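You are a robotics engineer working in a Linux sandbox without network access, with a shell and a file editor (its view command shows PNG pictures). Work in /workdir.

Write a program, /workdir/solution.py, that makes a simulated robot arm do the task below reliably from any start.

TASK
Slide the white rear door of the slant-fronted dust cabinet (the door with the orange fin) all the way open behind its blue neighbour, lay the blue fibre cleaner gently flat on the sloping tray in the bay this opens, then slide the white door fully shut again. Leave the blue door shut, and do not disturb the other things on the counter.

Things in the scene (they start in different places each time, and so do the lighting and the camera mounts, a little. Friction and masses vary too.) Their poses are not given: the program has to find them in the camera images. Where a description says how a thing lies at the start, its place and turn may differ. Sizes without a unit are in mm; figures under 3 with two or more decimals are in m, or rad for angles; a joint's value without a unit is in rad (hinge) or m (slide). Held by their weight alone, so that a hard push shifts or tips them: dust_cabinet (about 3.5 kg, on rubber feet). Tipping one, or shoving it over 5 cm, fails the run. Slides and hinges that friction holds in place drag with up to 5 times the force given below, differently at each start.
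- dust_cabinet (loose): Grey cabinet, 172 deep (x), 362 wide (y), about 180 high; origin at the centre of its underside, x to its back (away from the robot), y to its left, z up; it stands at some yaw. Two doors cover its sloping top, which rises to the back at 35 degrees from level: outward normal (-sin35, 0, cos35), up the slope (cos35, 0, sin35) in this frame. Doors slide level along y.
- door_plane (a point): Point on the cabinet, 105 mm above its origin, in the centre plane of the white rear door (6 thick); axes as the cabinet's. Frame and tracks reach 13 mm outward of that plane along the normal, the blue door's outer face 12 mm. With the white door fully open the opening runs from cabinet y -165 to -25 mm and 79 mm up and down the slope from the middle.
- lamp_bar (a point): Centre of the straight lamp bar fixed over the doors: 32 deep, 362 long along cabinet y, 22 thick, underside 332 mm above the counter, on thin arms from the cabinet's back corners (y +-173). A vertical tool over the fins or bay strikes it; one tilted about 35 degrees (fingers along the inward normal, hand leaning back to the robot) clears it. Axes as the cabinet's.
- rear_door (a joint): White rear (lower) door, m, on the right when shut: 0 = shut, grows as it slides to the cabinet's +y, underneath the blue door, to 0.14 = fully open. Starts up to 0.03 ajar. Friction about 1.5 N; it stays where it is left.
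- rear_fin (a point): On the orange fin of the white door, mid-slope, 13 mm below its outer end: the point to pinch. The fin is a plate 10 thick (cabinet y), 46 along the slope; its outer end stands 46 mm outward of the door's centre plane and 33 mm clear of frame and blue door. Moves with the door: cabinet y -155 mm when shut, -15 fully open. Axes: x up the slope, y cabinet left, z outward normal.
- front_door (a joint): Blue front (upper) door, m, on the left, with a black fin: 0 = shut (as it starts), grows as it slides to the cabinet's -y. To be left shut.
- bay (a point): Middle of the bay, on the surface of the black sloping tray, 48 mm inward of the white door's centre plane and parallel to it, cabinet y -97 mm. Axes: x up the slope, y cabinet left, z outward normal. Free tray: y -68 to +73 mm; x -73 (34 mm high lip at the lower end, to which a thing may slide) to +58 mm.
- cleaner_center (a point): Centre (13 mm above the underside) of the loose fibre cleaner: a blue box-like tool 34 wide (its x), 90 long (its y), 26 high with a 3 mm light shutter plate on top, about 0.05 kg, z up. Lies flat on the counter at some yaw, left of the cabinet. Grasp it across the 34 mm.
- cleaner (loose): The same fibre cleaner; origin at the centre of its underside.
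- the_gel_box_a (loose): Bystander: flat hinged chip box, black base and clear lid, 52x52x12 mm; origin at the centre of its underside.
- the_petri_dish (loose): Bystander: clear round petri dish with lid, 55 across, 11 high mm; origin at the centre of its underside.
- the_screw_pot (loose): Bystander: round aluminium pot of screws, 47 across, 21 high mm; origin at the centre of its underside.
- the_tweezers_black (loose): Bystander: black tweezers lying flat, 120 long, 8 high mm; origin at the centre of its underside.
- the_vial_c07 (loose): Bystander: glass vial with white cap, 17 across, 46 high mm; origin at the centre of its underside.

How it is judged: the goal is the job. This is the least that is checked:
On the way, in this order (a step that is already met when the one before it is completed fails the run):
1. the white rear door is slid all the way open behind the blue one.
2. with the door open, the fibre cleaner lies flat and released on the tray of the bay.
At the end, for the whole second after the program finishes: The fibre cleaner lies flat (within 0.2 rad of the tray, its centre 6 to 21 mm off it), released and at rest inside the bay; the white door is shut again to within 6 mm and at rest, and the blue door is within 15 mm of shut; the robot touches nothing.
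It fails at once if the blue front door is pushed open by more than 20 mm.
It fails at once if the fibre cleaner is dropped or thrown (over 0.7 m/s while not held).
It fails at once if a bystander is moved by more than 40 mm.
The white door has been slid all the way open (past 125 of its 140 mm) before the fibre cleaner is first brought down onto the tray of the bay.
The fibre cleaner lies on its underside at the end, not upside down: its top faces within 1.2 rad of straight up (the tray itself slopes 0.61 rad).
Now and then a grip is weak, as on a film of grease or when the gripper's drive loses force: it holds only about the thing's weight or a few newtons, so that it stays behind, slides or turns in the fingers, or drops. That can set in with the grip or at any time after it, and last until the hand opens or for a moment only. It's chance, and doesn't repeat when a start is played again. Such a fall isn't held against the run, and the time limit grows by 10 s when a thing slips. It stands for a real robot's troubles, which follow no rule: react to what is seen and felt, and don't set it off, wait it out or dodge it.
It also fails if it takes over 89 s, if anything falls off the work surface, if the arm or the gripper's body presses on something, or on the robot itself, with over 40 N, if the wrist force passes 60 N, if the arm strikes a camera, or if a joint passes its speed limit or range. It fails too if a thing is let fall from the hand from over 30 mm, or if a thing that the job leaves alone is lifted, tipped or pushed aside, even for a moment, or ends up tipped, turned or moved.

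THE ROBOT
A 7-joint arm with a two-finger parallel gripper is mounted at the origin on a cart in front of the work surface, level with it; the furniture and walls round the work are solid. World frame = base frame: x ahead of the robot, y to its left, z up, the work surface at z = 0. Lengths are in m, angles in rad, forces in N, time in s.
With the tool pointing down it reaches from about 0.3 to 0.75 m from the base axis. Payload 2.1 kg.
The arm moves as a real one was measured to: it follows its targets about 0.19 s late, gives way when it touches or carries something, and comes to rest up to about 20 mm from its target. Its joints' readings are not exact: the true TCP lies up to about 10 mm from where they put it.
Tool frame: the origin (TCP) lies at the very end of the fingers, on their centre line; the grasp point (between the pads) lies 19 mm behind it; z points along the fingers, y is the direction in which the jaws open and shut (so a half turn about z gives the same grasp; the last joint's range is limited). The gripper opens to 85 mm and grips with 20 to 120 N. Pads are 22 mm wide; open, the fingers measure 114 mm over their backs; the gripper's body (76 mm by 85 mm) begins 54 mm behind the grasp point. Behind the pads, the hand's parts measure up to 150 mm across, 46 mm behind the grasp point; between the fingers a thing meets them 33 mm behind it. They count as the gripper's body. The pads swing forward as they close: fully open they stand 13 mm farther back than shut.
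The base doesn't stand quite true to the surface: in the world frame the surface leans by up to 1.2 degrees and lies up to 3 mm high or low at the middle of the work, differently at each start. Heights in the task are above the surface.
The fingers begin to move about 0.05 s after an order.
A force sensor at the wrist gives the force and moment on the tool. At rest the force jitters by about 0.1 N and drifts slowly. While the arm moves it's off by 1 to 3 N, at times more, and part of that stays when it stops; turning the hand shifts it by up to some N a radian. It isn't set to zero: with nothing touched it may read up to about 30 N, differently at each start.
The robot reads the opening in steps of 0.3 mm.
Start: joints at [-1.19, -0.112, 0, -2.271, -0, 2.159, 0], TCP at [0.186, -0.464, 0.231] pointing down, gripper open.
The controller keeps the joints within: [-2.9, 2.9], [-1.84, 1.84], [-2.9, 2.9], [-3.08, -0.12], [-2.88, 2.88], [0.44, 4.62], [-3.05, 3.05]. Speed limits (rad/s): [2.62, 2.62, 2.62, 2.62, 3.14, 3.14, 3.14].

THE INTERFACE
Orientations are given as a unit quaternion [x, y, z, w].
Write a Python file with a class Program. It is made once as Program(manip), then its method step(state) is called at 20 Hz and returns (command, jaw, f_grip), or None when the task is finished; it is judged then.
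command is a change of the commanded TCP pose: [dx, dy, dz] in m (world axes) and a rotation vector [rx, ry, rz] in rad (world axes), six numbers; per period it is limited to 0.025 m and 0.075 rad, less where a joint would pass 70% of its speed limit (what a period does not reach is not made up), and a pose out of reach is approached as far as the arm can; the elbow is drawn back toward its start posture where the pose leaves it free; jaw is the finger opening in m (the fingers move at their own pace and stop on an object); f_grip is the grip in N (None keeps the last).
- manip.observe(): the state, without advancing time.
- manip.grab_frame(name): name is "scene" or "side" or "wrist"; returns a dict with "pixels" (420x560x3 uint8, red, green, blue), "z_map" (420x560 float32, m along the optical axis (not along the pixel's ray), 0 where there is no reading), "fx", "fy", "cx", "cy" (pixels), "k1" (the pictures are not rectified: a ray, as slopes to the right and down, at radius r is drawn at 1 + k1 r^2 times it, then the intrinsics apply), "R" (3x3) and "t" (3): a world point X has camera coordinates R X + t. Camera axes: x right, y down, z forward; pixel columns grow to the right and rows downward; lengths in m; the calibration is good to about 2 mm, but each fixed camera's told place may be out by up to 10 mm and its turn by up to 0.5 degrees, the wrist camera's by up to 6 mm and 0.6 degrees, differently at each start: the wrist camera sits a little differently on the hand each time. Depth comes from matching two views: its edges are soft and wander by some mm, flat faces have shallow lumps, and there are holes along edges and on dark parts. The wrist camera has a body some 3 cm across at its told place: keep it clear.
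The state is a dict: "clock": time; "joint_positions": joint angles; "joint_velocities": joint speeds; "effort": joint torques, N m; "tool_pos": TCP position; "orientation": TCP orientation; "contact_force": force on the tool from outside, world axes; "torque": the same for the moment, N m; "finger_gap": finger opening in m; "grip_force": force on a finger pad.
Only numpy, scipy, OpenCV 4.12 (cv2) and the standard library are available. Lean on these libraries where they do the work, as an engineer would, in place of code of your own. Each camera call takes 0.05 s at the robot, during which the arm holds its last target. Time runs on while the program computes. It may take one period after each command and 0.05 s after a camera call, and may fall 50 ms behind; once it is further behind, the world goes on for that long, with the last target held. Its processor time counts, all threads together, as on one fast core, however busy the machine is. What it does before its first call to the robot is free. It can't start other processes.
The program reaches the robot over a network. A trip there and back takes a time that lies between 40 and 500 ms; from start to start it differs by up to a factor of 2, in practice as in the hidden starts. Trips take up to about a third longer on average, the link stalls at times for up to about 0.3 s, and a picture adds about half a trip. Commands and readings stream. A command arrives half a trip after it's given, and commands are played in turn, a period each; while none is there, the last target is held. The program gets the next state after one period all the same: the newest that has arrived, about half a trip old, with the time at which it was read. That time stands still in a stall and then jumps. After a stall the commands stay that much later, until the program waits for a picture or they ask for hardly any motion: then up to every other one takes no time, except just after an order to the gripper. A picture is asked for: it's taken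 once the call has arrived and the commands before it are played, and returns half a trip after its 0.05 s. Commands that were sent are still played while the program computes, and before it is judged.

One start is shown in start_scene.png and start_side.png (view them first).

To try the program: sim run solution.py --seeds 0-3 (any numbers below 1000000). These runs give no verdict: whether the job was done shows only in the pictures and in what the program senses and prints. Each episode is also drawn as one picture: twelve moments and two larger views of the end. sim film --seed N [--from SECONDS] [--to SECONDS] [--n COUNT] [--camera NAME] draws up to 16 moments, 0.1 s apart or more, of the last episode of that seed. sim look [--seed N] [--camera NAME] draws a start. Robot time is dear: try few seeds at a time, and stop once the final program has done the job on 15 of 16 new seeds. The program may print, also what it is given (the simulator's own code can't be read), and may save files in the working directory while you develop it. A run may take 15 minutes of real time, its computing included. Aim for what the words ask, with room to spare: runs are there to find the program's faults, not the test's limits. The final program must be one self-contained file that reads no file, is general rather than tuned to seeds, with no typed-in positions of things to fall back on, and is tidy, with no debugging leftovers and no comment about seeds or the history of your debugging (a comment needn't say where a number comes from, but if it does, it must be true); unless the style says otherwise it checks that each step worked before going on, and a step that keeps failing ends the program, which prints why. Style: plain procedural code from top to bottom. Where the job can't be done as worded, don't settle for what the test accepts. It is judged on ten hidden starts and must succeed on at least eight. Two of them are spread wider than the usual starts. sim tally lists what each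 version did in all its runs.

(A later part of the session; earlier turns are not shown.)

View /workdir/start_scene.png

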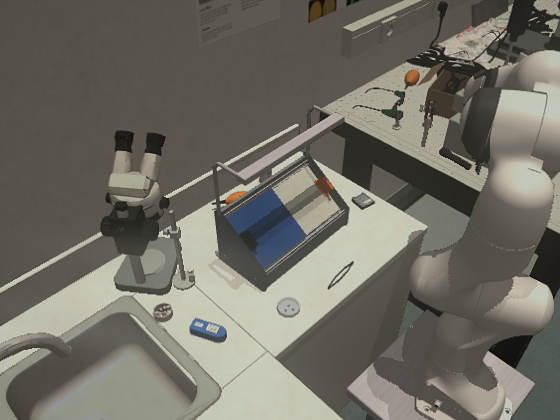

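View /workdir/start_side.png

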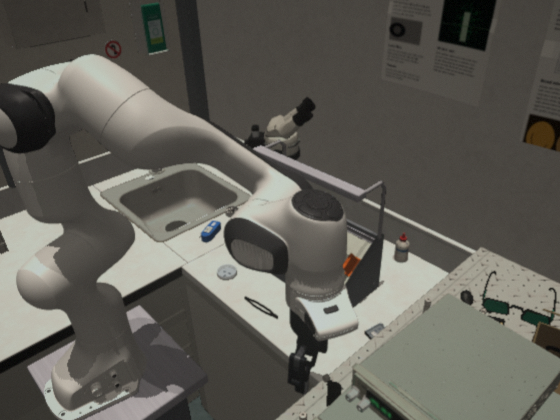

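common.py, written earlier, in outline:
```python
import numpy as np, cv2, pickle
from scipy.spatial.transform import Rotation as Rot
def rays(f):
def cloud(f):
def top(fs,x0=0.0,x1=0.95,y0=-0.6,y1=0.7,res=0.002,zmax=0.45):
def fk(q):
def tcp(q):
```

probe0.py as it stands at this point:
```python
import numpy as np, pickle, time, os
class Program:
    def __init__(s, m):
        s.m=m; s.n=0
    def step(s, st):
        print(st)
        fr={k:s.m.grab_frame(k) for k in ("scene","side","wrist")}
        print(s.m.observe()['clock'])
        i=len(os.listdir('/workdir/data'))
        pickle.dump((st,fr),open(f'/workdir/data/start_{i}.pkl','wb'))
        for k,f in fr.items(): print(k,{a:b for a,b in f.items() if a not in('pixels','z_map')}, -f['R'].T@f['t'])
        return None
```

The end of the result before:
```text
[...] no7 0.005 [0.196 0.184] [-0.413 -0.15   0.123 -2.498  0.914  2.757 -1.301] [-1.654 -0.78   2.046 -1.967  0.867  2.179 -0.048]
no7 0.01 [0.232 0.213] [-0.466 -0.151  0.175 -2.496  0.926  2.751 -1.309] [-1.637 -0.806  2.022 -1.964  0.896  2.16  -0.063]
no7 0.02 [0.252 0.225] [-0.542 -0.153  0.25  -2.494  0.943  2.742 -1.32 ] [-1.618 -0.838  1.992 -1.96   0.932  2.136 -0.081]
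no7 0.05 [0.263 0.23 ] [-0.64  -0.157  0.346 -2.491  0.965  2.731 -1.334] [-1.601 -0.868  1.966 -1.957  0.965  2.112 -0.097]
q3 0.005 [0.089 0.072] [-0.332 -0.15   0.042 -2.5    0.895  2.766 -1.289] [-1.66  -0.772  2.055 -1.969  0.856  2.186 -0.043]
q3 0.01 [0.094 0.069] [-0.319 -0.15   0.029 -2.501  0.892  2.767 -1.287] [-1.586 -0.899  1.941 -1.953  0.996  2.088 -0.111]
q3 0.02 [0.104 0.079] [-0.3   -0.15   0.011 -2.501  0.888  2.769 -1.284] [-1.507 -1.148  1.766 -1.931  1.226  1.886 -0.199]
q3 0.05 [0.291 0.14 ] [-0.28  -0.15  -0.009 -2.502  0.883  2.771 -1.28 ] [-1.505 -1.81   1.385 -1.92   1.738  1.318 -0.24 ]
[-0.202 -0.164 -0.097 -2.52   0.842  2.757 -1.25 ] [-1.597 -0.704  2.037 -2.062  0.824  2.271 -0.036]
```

```bash
cd /workdir; cat > an1.py <<'E'
from common import *
np.set_printoptions(precision=4,suppress=True,linewidth=200)
S,C=np.sin(np.radians(35)),np.cos(np.radians(35))
rows=[]
for i in (8,9):
  log,fr=pickle.load(open(f'data/p1_{i}.pkl','rb'))
  row=[]
  for t,n,f,s in fr:
    if n!='wrist' or t not in('far','mid','fin2','jaw0.05'):continue
    P=cloud(f);hsv=cv2.cvtColor(f['pixels'],cv2.COLOR_RGB2HSV)
    m=(hsv[...,0]>95)&(hsv[...,0]<125)&(hsv[...,1]>110)&(hsv[...,2]>30)
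    _,l,a,c=cv2.connectedComponentsWithStats(m.astype(np.uint8));m=l==1+np.argmax(a[1:,4])
    me=cv2.erode(m.astype(np.uint8),np.ones((15,15)))>0
    p=P[me&(f['z_map']>0)];c=p.mean(0);u,sv,vt=np.linalg.svd(p-c,full_matrices=False);nn=vt[2]*np.sign(vt[2,2])
    r=rays(f)@f['R'];o=-f['R'].T@f['t'];Q=o+r*((c-o)@nn/(r@nn))[...,None]
    y=np.cross(nn,[1,0,0]);y=np.cross([0,0,1],-nn);y/=np.linalg.norm(y);x=np.cross(y,nn)
    q=(Q[m]-c)@np.c_[x,y]
    print(i,t,'slope',np.degrees(np.arccos(nn[2])),'yaw',np.degrees(np.arctan2(-nn[1],-nn[0])),'rms',sv[2]/np.sqrt(len(p)),'d',c@nn,q.min(0),q.max(0),cv2.minAreaRect(q.astype(np.float32)*1e3)[1:], c+x*(q[:,0].min()+q[:,0].max())/2+y*q[:,1].min())
    h=(P-c)@nn+.012
    im=cv2.applyColorMap((np.clip((h+.02)/.08,0,1)*255).astype(np.uint8),cv2.COLORMAP_TURBO);im[f['z_map']==0]=0
    if t!='jaw0.05':row.append(im)
  rows.append(np.hstack(row))
row=[]
for i,tt in((8,'cl'),(8,'cl2'),(9,'cl2')):
  log,fr=pickle.load(open(f'data/p1_{i}.pkl','rb'))
  f=[f for t,n,f,s in fr if t==tt and n=='wrist'][0]
  h=cloud(f)[...,2];im=cv2.applyColorMap((np.clip((h+.02)/.08,0,1)*255).astype(np.uint8),cv2.COLORMAP_TURBO);im[f['z_map']==0]=0;row.append(im)
rows.append(np.hstack(row))
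cv2.imwrite('a.png',np.vstack(rows))
log,fr=pickle.load(open(f'data/p1_8.pkl','rb'))
ims=[cv2.resize(cv2.convertScaleAbs(f['pixels'][240:420,60:500,::-1],alpha=2),None,fx=2,fy=2,interpolation=cv2.INTER_NEAREST) for t,n,f,s in fr if t in('mid','jaw0.05','jaw0.034','jaw0.0','fin2','cl2') and n=='wrist']
cv2.imwrite('b.png',np.vstack([np.hstack(ims[i:i+2]) for i in (0,2,4)]))
E
python3 an1.py
```

View /workdir/a.png

View /workdir/b.png

```text
8 far slope 36.67121583688262 yaw 0.4098971944046565 rms 0.0007278729698986385 d -0.2410203356615711 [-0.0768 -0.0767] [0.0865 0.0847] ((161.4439239501953, 163.15919494628906), 89.94268035888672) [ 0.5663 -0.1039  0.1206]
8 mid slope 36.631988710992104 yaw 0.41219180936983174 rms 0.0006705622816871508 d -0.24094809606135845 [-0.073  -0.0595] [0.0902 0.0663] ((125.8916015625, 163.17803955078125), 89.97772216796875) [ 0.5661 -0.1035  0.1201]
8 jaw0.05 slope 36.61757778913465 yaw 0.4126139074154828 rms 0.0006752812108849204 d -0.2407499034528301 [-0.0767 -0.0547] [0.0866 0.0659] ((163.34034729003906, 120.57897186279297), 0.009812816046178341) [ 0.5662 -0.1037  0.1202]
8 fin2 slope 36.70036257268175 yaw 0.5160413628987124 rms 0.0006542507774345186 d -0.240822632487083 [-0.0659 -0.0782] [0.0974 0.0905] ((168.7188262939453, 163.0625762939453), 89.8914794921875) [ 0.5659 -0.1018  0.1207]
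9 far slope 34.4358547337138 yaw 6.332860166511397 rms 0.0006893107745767946 d -0.2343506545111807 [-0.0781 -0.0734] [0.0858 0.0913] ((163.25062561035156, 163.1436309814453), 0.7196824550628662) [ 0.6003 -0.051   0.1211]
9 mid slope 34.40190833126767 yaw 6.356179795734273 rms 0.0006248544890465782 d -0.23414052705539243 [-0.0756 -0.0537] [0.0879 0.0713] ((189.21298217773438, 106.30378723144531), 16.131418228149414) [ 0.6002 -0.0509  0.1208]
9 jaw0.05 slope 34.40465545375157 yaw 6.284522448924815 rms 0.0006312849866308686 d -0.2342054954551864 [-0.0777 -0.0511] [0.086  0.0705] ((163.53359985351562, 120.12432098388672), 0.8400098085403442) [ 0.6003 -0.0513  0.1209]
9 fin2 slope 34.49429734585074 yaw 6.487684551786294 rms 0.0006230587774888217 d -0.23443888300776558 [-0.0644 -0.0759] [0.0995 0.094 ] ((163.30831909179688, 168.94517517089844), 0.3641919493675232) [ 0.5999 -0.0493  0.1213]
```

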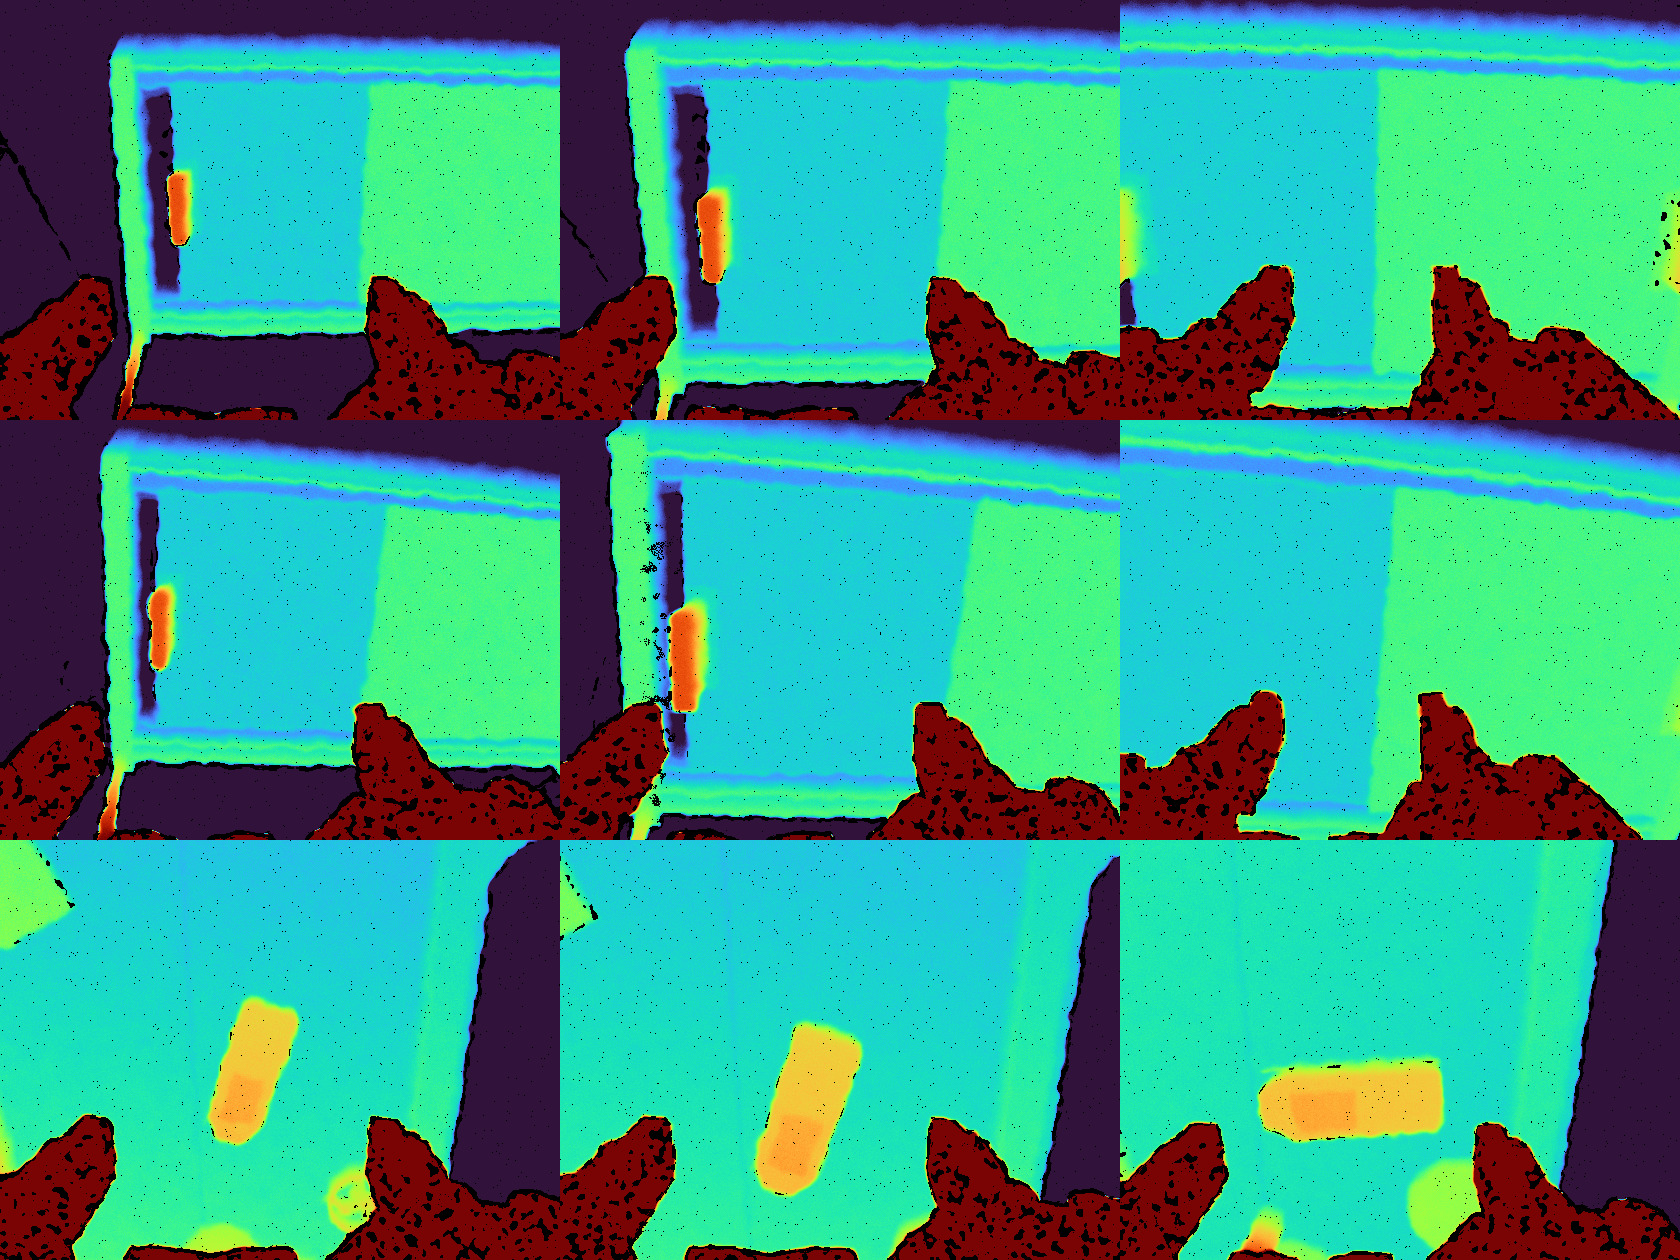

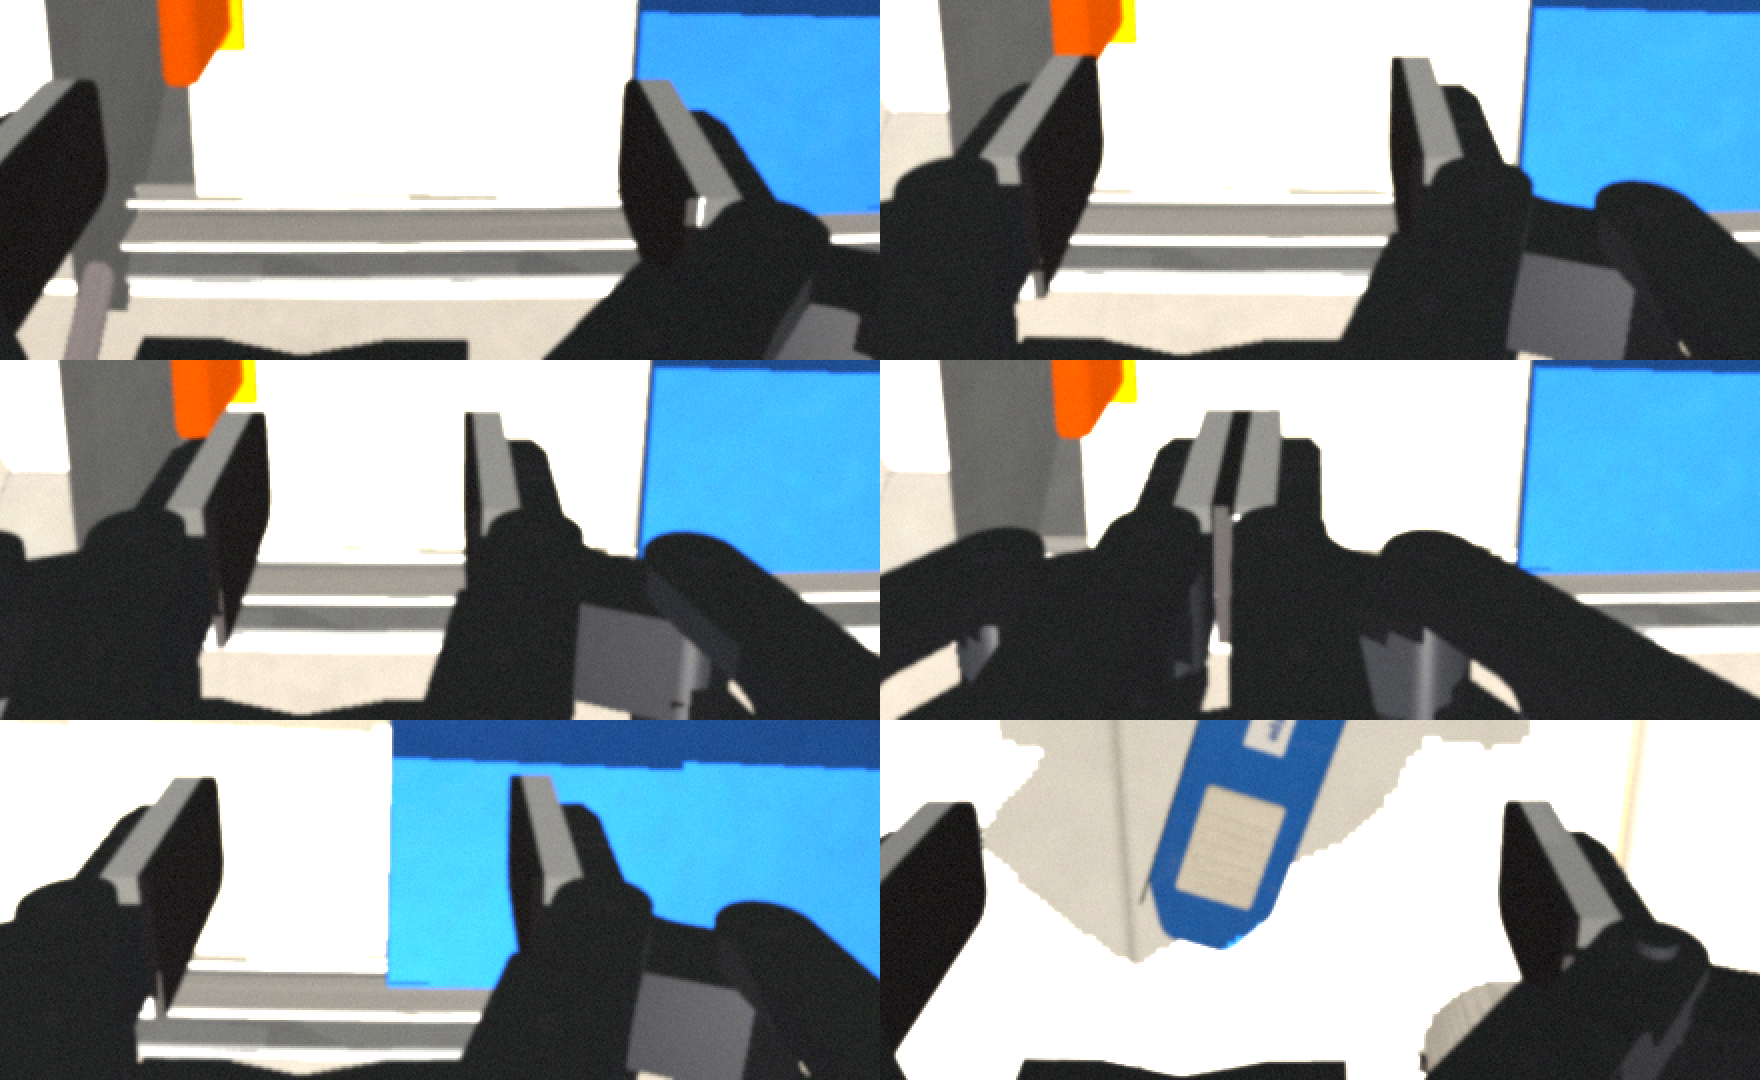

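```bash
cd /workdir; cat > an2.py <<'E'
from common import *
np.set_printoptions(precision=1,suppress=True,linewidth=200)
def scat(P,ax,lims,sc,C=None):
    (a0,a1),(b0,b1)=lims;im=np.full((int((b1-b0)*sc),int((a1-a0)*sc),3),255,np.uint8)
    st=.01 if a1-a0<.2 else .05
    for v in np.arange(np.ceil(a0/st)*st,a1,st): u=int((v-a0)*sc);cv2.line(im,(u,0),(u,9999),(200,220,200));cv2.putText(im,f'{v*1e3:.0f}',(u,10),0,.3,(0,0,255))
    for v in np.arange(np.ceil(b0/st)*st,b1,st): u=int((b1-v)*sc);cv2.line(im,(0,u),(9999,u),(200,220,200));cv2.putText(im,f'{v*1e3:.0f}',(0,u),0,.3,(0,0,255))
    u=((P[:,ax[0]]-a0)*sc).astype(int);v=((b1-P[:,ax[1]])*sc).astype(int);k=(u>=0)&(v>=0)&(u<im.shape[1])&(v<im.shape[0])
    im[v[k],u[k]]=0 if C is None else C[k]
    return im
if __name__=='__main__':
  rows=[]
  for i in range(8):
    st,fr=pickle.load(open(f'data/start_{i}.pkl','rb'));f=fr['wrist'];R=Rot.from_quat(st['orientation']).as_matrix()
    P=(cloud(f)-st['tool_pos'])@R;ok=(f['z_map']>0)&(f['z_map']<.175);p=P[ok]
    if i<3: rows.append(np.hstack([scat(p,(1,2),((-.08,.08),(-.08,.02)),4000),scat(p[abs(p[:,1])<.055],(0,2),((-.04,.04),(-.08,.02)),4000),scat(p[p[:,2]>-.045],(1,0),((-.08,.08),(-.05,.05)),4000)]))
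    # colour corners
    g=f['pixels'].max(2);m=(cv2.dilate(ok.astype(np.uint8),np.ones((5,5)))>0)&(g<110);m=cv2.morphologyEx(m.astype(np.uint8),cv2.MORPH_OPEN,np.ones((3,3)))>0
    r=rays(f)@f['R']@R;o=(-f['R'].T@f['t']-st['tool_pos'])@R
    Q=o+r*((-.013-o[2])/r[...,2])[...,None]
    out=[];o2=[]
    for sg in(1,-1):
        q=Q[m&(sg*Q[...,1]>.02)&(sg*Q[...,1]<.048)&(Q[...,0]<.012)];out.append((np.percentile(sg*q[:,1],1),np.percentile(q[:,0],.5)))
        q=p[(sg*p[:,1]>.02)&(p[:,2]>-.045)&(sg*p[:,1]<.06)];o2.append((np.percentile(sg*q[:,1],25),np.percentile(q[:,0],10),np.percentile(q[:,2],98)))
    out=np.array(out)*1e3;o2=np.array(o2)*1e3;h=out[:,0].sum()/2
    print(i,'rgb dy',(out[0,0]-out[1,0]).round(1)/2,'half',h.round(1),'dz',(130*(42.7/h-1)).round(1),'x',out[:,1],'| depth dy',((o2[0,0]-o2[1,0])/2).round(1),o2[:,0].mean().round(1),o2[:,1],o2[:,2])
  cv2.imwrite('a.png',np.vstack(rows))
  log,fr=pickle.load(open(f'data/p1_8.pkl','rb'))
  Ps=[];Cs=[]
  for t,n,f,s in fr:
    if n!='wrist' and t!='start':
        R=Rot.from_quat(s['orientation']).as_matrix();P=(cloud(f)[f['z_map']>0]-s['tool_pos'])@R
        k=(np.linalg.norm(P[:,:2],axis=1)<.125)&(P[:,2]<0)&(P[:,2]>-.4);Ps.append(P[k]);Cs.append(np.tile(np.random.randint(0,200,3),(k.sum(),1)))
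  P=np.vstack(Ps);C=np.vstack(Cs);k=(P[:,2]<-.12)&(P[:,2]>-.24)
  r1=np.hstack([scat(P,(0,2),((-.15,.15),(-.4,0)),1500,C),scat(P,(1,2),((-.15,.15),(-.4,0)),1500,C),scat(P[k],(0,1),((-.2,.2),(-.2,.2)),1500,C[k])])
  P=np.vstack([cloud(f)[f['z_map']>0] for t,n,f,s in fr if (t,n) in(('start','scene'),('far','wrist'),('cl','side'))])
  k=(P[:,1]>-.25)&(P[:,1]<.05)&(P[:,0]>.4);k2=(P[:,1]>.17)&(P[:,1]<.4)&(P[:,0]>.6)
  r2=np.hstack([scat(P[k],(0,2),((.35,.85),(0,.4)),1500),scat(P[k2],(0,2),((.35,.85),(0,.4)),1500)])
  w=min(r1.shape[1],r2.shape[1]);cv2.imwrite('b.png',np.vstack([r1[:,:w],r2[:,:w]]))
E
python3 an2.py
```

View /workdir/a.png

View /workdir/b.png

```text
0 rgb dy -2.35 half 44.0 dz -4.0 x [-5.8 -5.3] | depth dy -2.9 42.8 [-7.6 -8.2] [-4.3  2.3]
1 rgb dy -0.6 half 44.2 dz -4.5 x [-8.8 -9.5] | depth dy -1.2 42.6 [-11.8 -12.2] [ 1.6 -0.3]
2 rgb dy -1.7 half 43.1 dz -1.1 x [-6.6 -4.9] | depth dy -1.6 42.8 [-7.3 -7.3] [-3.8 -3.3]
3 rgb dy 3.55 half 43.7 dz -3.1 x [-4.9 -7.5] | depth dy 3.0 42.6 [-8.8 -9.4] [-1.1  2.5]
4 rgb dy 10.15 half 30.5 dz 51.7 x [-11.3 -13.9] | depth dy -0.9 42.9 [-11.9 -12.8] [3.  4.8]
5 rgb dy -1.85 half 44.7 dz -5.7 x [-6.2 -7.8] | depth dy -2.6 42.9 [-10.9 -11. ] [-5.4  5. ]
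6 rgb dy 1.1 half 43.7 dz -3.1 x [-8.1 -9.3] | depth dy 0.8 43.0 [-10.7 -11.5] [0.4 0.8]
7 rgb dy -2.15 half 42.2 dz 1.6 x [-15.3 -15. ] | depth dy -2.3 42.8 [-15.6 -15.4] [0.9 0.9]
```

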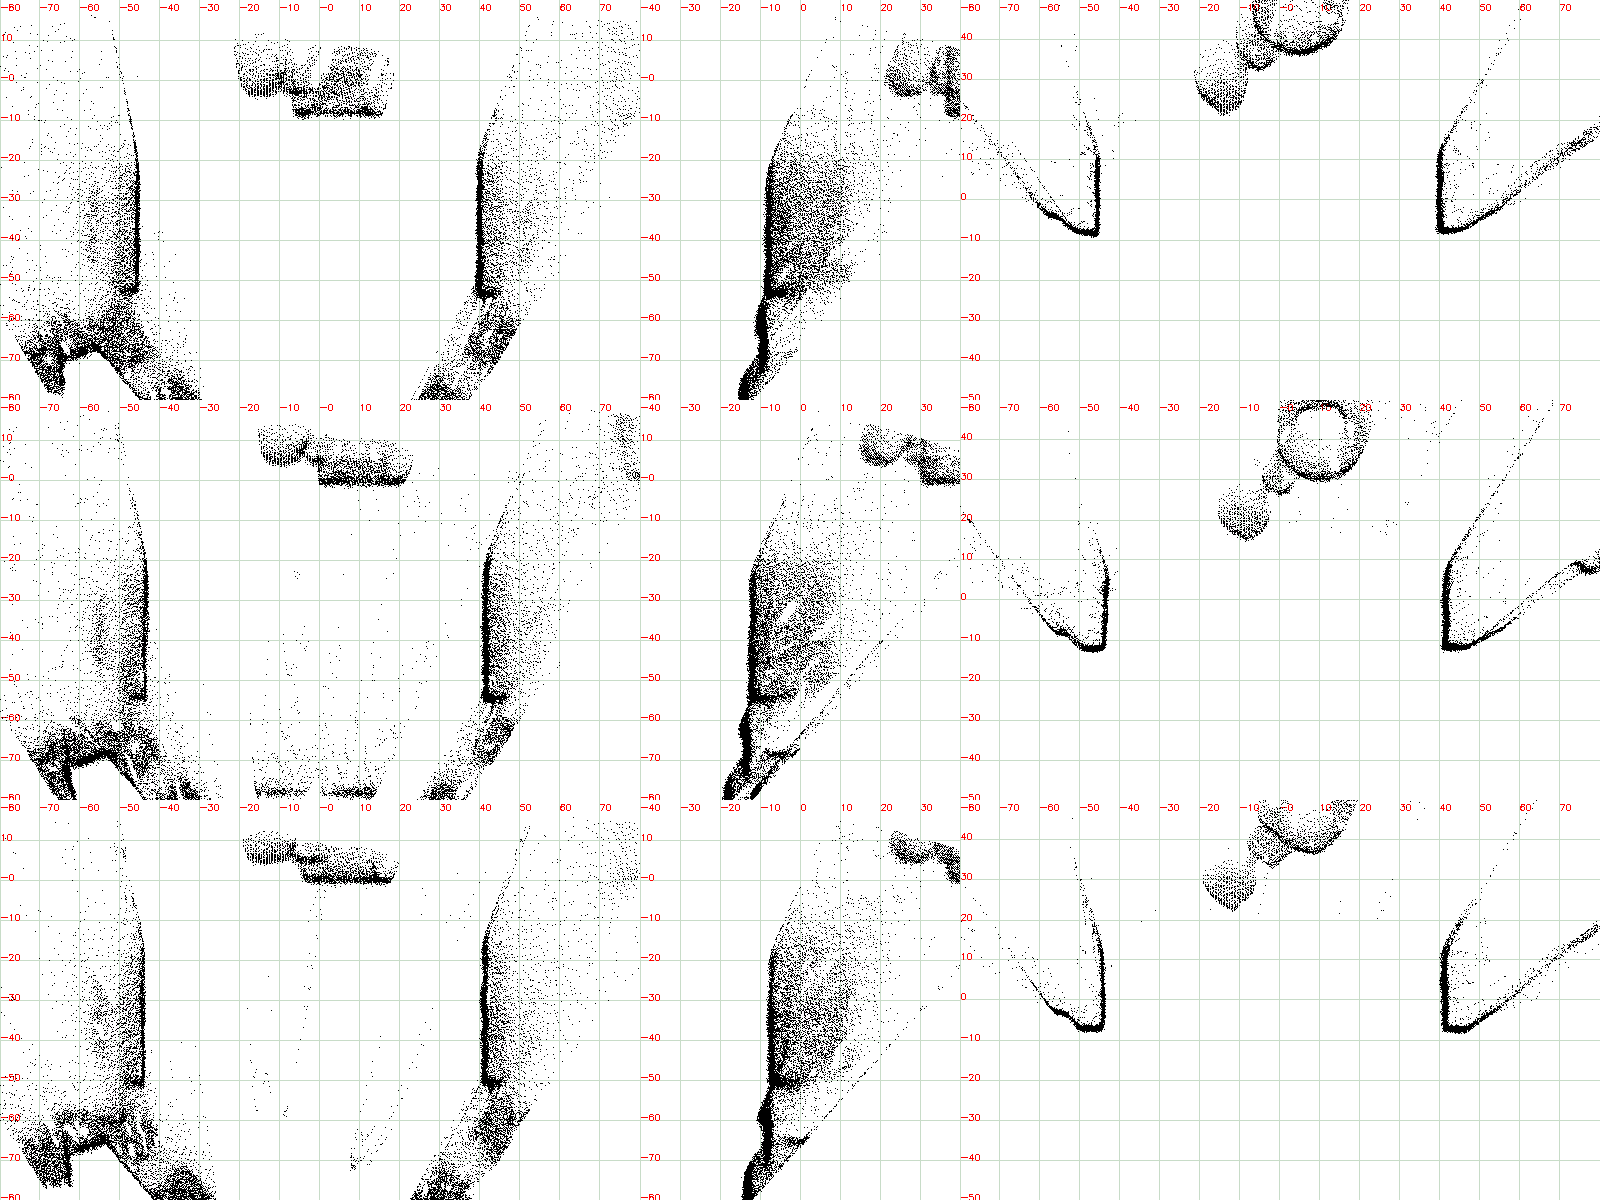

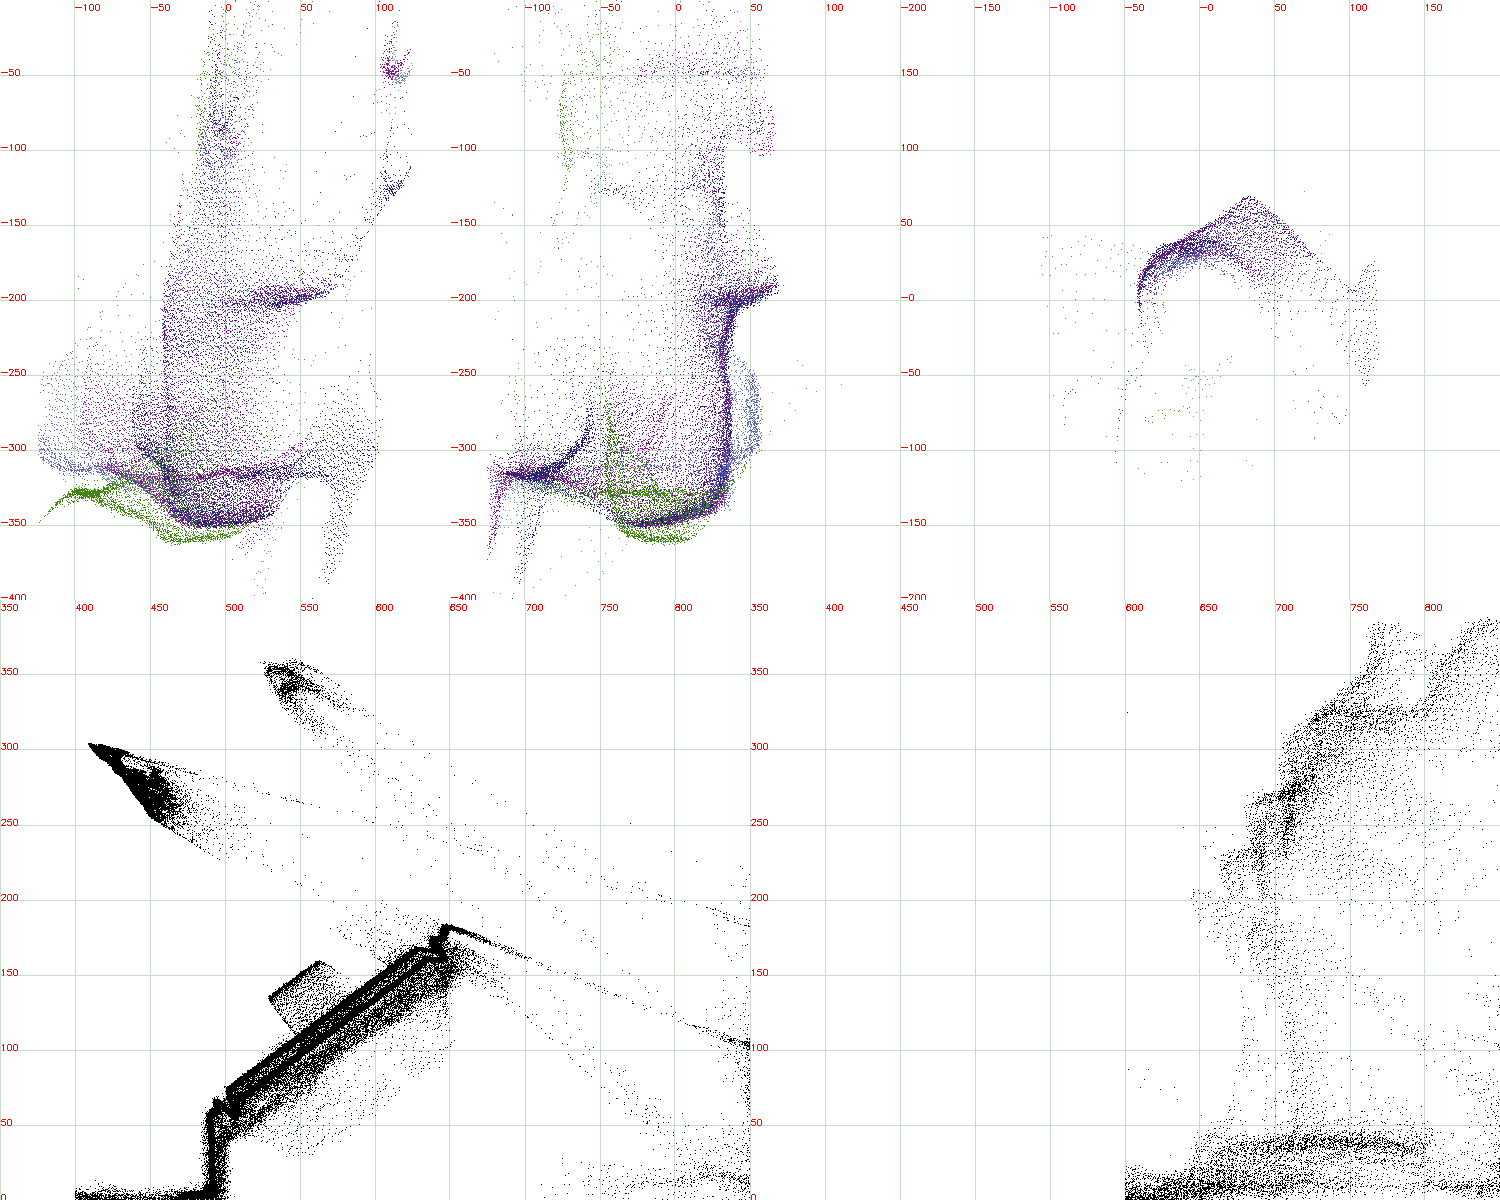

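```bash
cd /workdir; cat >> common.py <<'E'
S,C=np.sin(np.radians(35)),np.cos(np.radians(35))
SPH={3:[(0,0,.02,.055),(0,0,.06,.055),(-.08,.095,0,.06),(-.08,.06,0,.055)],
4:[(0,.05,0,.06),(0,0,-.22,.06),(0,.05,-.18,.05),(.015,.08,-.14,.025),(.015,.085,-.11,.025),(.015,.09,-.08,.028),(.015,.095,-.05,.03),(-.015,.08,-.14,.025),(-.015,.085,-.11,.025),(-.015,.09,-.08,.028),(-.015,.095,-.05,.03),(0,.085,-.01,.04)],
5:[(0,0,.009,.05),(.085,.035,0,.052),(.085,0,0,.05),(.085,-.015,0,.052)],
6:[(0,0,.07,.05),(.02,.04,.08,.025),(.04,.02,.08,.025),(.04,.06,.085,.02),(.06,.04,.085,.02),(0,0,.13,.043),(0,0,.17,.043),(-.07,-.014,.137,.02)]}
def spheres(q):
    T=fk(q);return np.array([np.r_[T[i][:3,:3]@s[:3]+T[i][:3,3],s[3],i] for i in SPH for s in SPH[i]])
def boxd(p,c,h): 
    d=np.abs(p-c)-h;return np.linalg.norm(np.maximum(d,0),axis=1)+np.minimum(d.max(1),0)
W17=np.r_[0,np.ones(5),0]
E
cat > an3.py <<'E'
from common import *
np.set_printoptions(precision=2,suppress=True,linewidth=200)
def go(q,p,R,T,hold=0):
    p0,R0,_=tcp(q);dr=Rot.from_matrix(R@R0.T).as_rotvec();u=np.linspace(0,1,int(T*20)+1)[1:];u=u*u*(3-2*u);out=[]
    for s in np.r_[u,np.ones(int(hold*20))]: q=ikstep(q,p0+s*(p-p0),Rot.from_rotvec(s*dr).as_matrix()@R0,.02,W17,2);out.append(q)
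    return out
def lamp(qs,cab,Y):
    r=[]
    for q in qs[::2]:
        s=spheres(q);d=boxd((s[:,:3]-cab)@Y,np.array([-.03,0,.343]),np.array([.016,.181,.011]))-s[:,3];r.append((d.min(),s[d.argmin(),4]+1))
    return min(r)
if __name__=='__main__':
 for cx,cy,yaw in [(.57,-.1,0),(.55,-.11,15),(.55,-.11,-15),(.64,-.11,15),(.64,-.11,-15),(.55,-.02,15),(.55,-.02,-15),(.64,-.02,-15),(.64,-.02,15)]:
  Y=Rot.from_euler('z',yaw,degrees=True).as_matrix();B=Y@np.array([[C,0,-S],[0,1,0],[S,0,C]]);cab=np.array([cx,cy,0]);O=cab+[0,0,.105]
  for pit in (0,8,15):
    Rt=B@Rot.from_euler('y',-pit,degrees=True).as_matrix()@np.diag([1,-1,-1])
    q=go(Q0,tcp(Q0)[0]+[0,0,.06],tcp(Q0)[1],.6)[-1]
    a=go(q,O+B@[-.03,-.09,.14],Rt,2.5,1)
    b=go(a[-1],O+B@[-.005,-.155,.024],Rt,1.5,1)
    c=go(b[-1],O+B@[-.005,-.015,.024],Rt,2.5,1)
    d=go(a[-1],O+B@[-.02,-.1,-.042],Rt,2.5,1)
    print(cx,cy,yaw,pit,'lamp',[ '%.0f/%d'%(x*1e3,l) for x,l in [lamp(k,cab,Y) for k in (a,b,c,d)]],c[-1],d[-1],'v',max((np.abs(np.diff(k,axis=0))*20/VM).max() for k in (b,c,d)).round(2))
E
python3 an3.py
```

```text
0.57 -0.1 0 0 lamp ['85/7', '21/7', '18/7', '-21/5'] [-0.04  0.14 -0.03 -2.4   1.77  3.1  -1.83] [-0.06  0.39 -0.21 -2.22  1.84  2.92 -2.01] v 0.24
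0.57 -0.1 0 8 lamp ['100/7', '43/5', '39/5', '6/5'] [ 0.11  0.13 -0.26 -2.39  2.35  2.97 -2.44] [ 0.01  0.39 -0.34 -2.25  2.2   2.77 -2.37] v 0.2
0.57 -0.1 0 15 lamp ['112/7', '73/7', '72/7', '88/7'] [ 1.67 -0.78 -1.87 -2.71  0.39  3.88 -1.04] [ 1.63 -1.03 -2.02 -2.5   0.31  3.79 -1.3 ] v 0.26
0.55 -0.11 15 0 lamp ['85/7', '21/7', '18/7', '-20/5'] [-0.35  0.08  0.14 -2.48  1.46  2.88 -1.86] [-0.41  0.39  0.06 -2.21  1.47  2.82 -2.01] v 0.17
0.55 -0.11 15 8 lamp ['100/7', '45/5', '41/5', '7/5'] [-0.33  0.08  0.06 -2.48  1.83  2.78 -2.26] [-0.37  0.39 -0.03 -2.22  1.79  2.69 -2.32] v 0.18
0.55 -0.11 15 15 lamp ['112/7', '67/5', '65/5', '38/5'] [-0.35  0.08  0.03 -2.51  2.03  2.65 -2.49] [-0.39  0.4  -0.06 -2.25  1.96  2.55 -2.52] v 0.18
0.55 -0.11 -15 0 lamp ['85/7', '21/7', '18/7', '36/7'] [ 2.08 -0.22 -2.08 -2.63  0.97  3.51 -0.84] [ 1.99 -0.52 -2.26 -2.55  0.65  3.61 -0.88] v 1.64
0.55 -0.11 -15 8 lamp ['100/7', '48/7', '47/7', '63/7'] [ 1.91 -0.46 -1.95 -2.71  0.7   3.85 -0.74] [-0.14  0.48 -0.37 -2.61 -0.4   3.87  0.27] v 1.26
0.55 -0.11 -15 15 lamp ['98/7', '73/7', '72/7', '85/7'] [-0.07  0.28 -0.12 -2.8   0.05  3.96  0.04] [-0.19  0.58 -0.3  -2.62 -0.3   4.09  0.19] v 0.96
0.64 -0.11 15 0 lamp ['85/7', '21/7', '18/7', '-3/5'] [-0.53  0.29  0.36 -2.24  1.15  2.96 -1.57] [-0.55  0.57  0.27 -1.97  1.08  2.92 -1.64] v 0.16
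0.64 -0.11 15 8 lamp ['100/7', '48/7', '44/5', '13/5'] [-0.39  0.28  0.19 -2.22  1.7   2.87 -2.1 ] [-0.45  0.56  0.14 -1.95  1.6   2.81 -2.11] v 0.16
0.64 -0.11 15 15 lamp ['112/7', '70/5', '66/5', '40/5'] [-0.34  0.28  0.09 -2.24  1.98  2.74 -2.38] [-0.42  0.56  0.06 -1.97  1.87  2.67 -2.37] v 0.16
0.64 -0.11 -15 0 lamp ['85/7', '21/7', '18/7', '-8/5'] [ 0.01  0.29 -0.03 -2.35  0.92  3.31 -0.71] [ 0.11  0.53 -0.31 -2.05  1.89  3.07 -1.72] v 0.71
0.64 -0.11 -15 8 lamp ['100/7', '48/7', '47/7', '63/7'] [ 0.1   0.33 -0.27 -2.51  0.02  3.57  0.12] [-0.15  0.57 -0.28 -2.35 -0.37  3.69  0.33] v 2.49
0.64 -0.11 -15 15 lamp ['112/7', '73/7', '72/7', '88/7'] [-0.    0.4  -0.14 -2.53  0.1   3.8   0.04] [-0.17  0.64 -0.24 -2.37 -0.24  3.9   0.22] v 0.31
0.55 -0.02 15 0 lamp ['85/7', '21/7', '18/7', '-24/5'] [-0.03  0.06  0.05 -2.5   1.68  3.   -1.89] [-0.06  0.34 -0.11 -2.27  1.74  2.87 -2.07] v 0.19
0.55 -0.02 15 8 lamp ['100/7', '43/5', '40/5', '5/5'] [ 0.01  0.06 -0.06 -2.5   2.14  2.89 -2.38] [-0.02  0.34 -0.2  -2.3   2.05  2.72 -2.4 ] v 0.2
0.55 -0.02 15 15 lamp ['112/7', '66/5', '64/5', '37/5'] [-0.04  0.05 -0.07 -2.55  2.34  2.74 -2.63] [-0.07  0.34 -0.2  -2.35  2.21  2.58 -2.6 ] v 0.2
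0.55 -0.02 -15 0 lamp ['85/7', '21/7', '18/7', '36/7'] [ 0.43  0.11 -0.23 -2.68  0.88  3.45 -0.45] [-0.27  0.32  0.11 -2.68  0.18  3.62 -0.1 ] v 0.42
0.55 -0.02 -15 8 lamp ['80/7', '48/7', '47/7', '58/7'] [ 0.22  0.18 -0.06 -2.78  0.52  3.72 -0.12] [-0.16  0.42 -0.02 -2.71  0.07  3.89  0.01] v 0.26
0.55 -0.02 -15 15 lamp ['69/7', '67/7', '72/7', '67/7'] [ 0.21  0.28 -0.06 -2.81  0.43  3.96 -0.01] [-0.08  0.54 -0.11 -2.71  0.04  4.12  0.08] v 0.25
0.64 -0.02 -15 0 lamp ['85/7', '18/7', '18/7', '36/7'] [-2.17 -0.77  1.85 -2.14 -1.56  3.71  2.06] [-2.87 -0.52  2.54 -2.34 -0.72  3.49  0.86] v 3.95
0.64 -0.02 -15 8 lamp ['100/7', '48/7', '47/7', '63/7'] [ 0.27  0.33 -0.13 -2.48  0.6   3.58 -0.22] [-0.24  0.52  0.14 -2.43  0.27  3.72 -0.17] v 0.18
0.64 -0.02 -15 15 lamp ['112/7', '73/7', '72/7', '88/7'] [ 0.22  0.4  -0.09 -2.53  0.47  3.8  -0.09] [-0.12  0.6  -0.01 -2.45  0.14  3.93 -0.01] v 0.17
0.64 -0.02 15 0 lamp ['85/7', '21/7', '18/7', '-8/5'] [-0.3   0.27  0.32 -2.28  1.3   3.07 -1.56] [-0.33  0.52  0.21 -2.03  1.33  3.   -1.72] v 0.16
0.64 -0.02 15 8 lamp ['100/7', '48/7', '42/5', '10/5'] [-0.03  0.26  0.01 -2.23  1.97  2.94 -2.18] [-0.14  0.51 -0.03 -2.02  1.88  2.83 -2.21] v 0.17
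0.64 -0.02 15 15 lamp ['112/7', '68/5', '65/5', '38/5'] [ 0.    0.25 -0.08 -2.27  2.25  2.8  -2.49] [-0.12  0.51 -0.09 -2.06  2.13  2.69 -2.45] v 0.17
```

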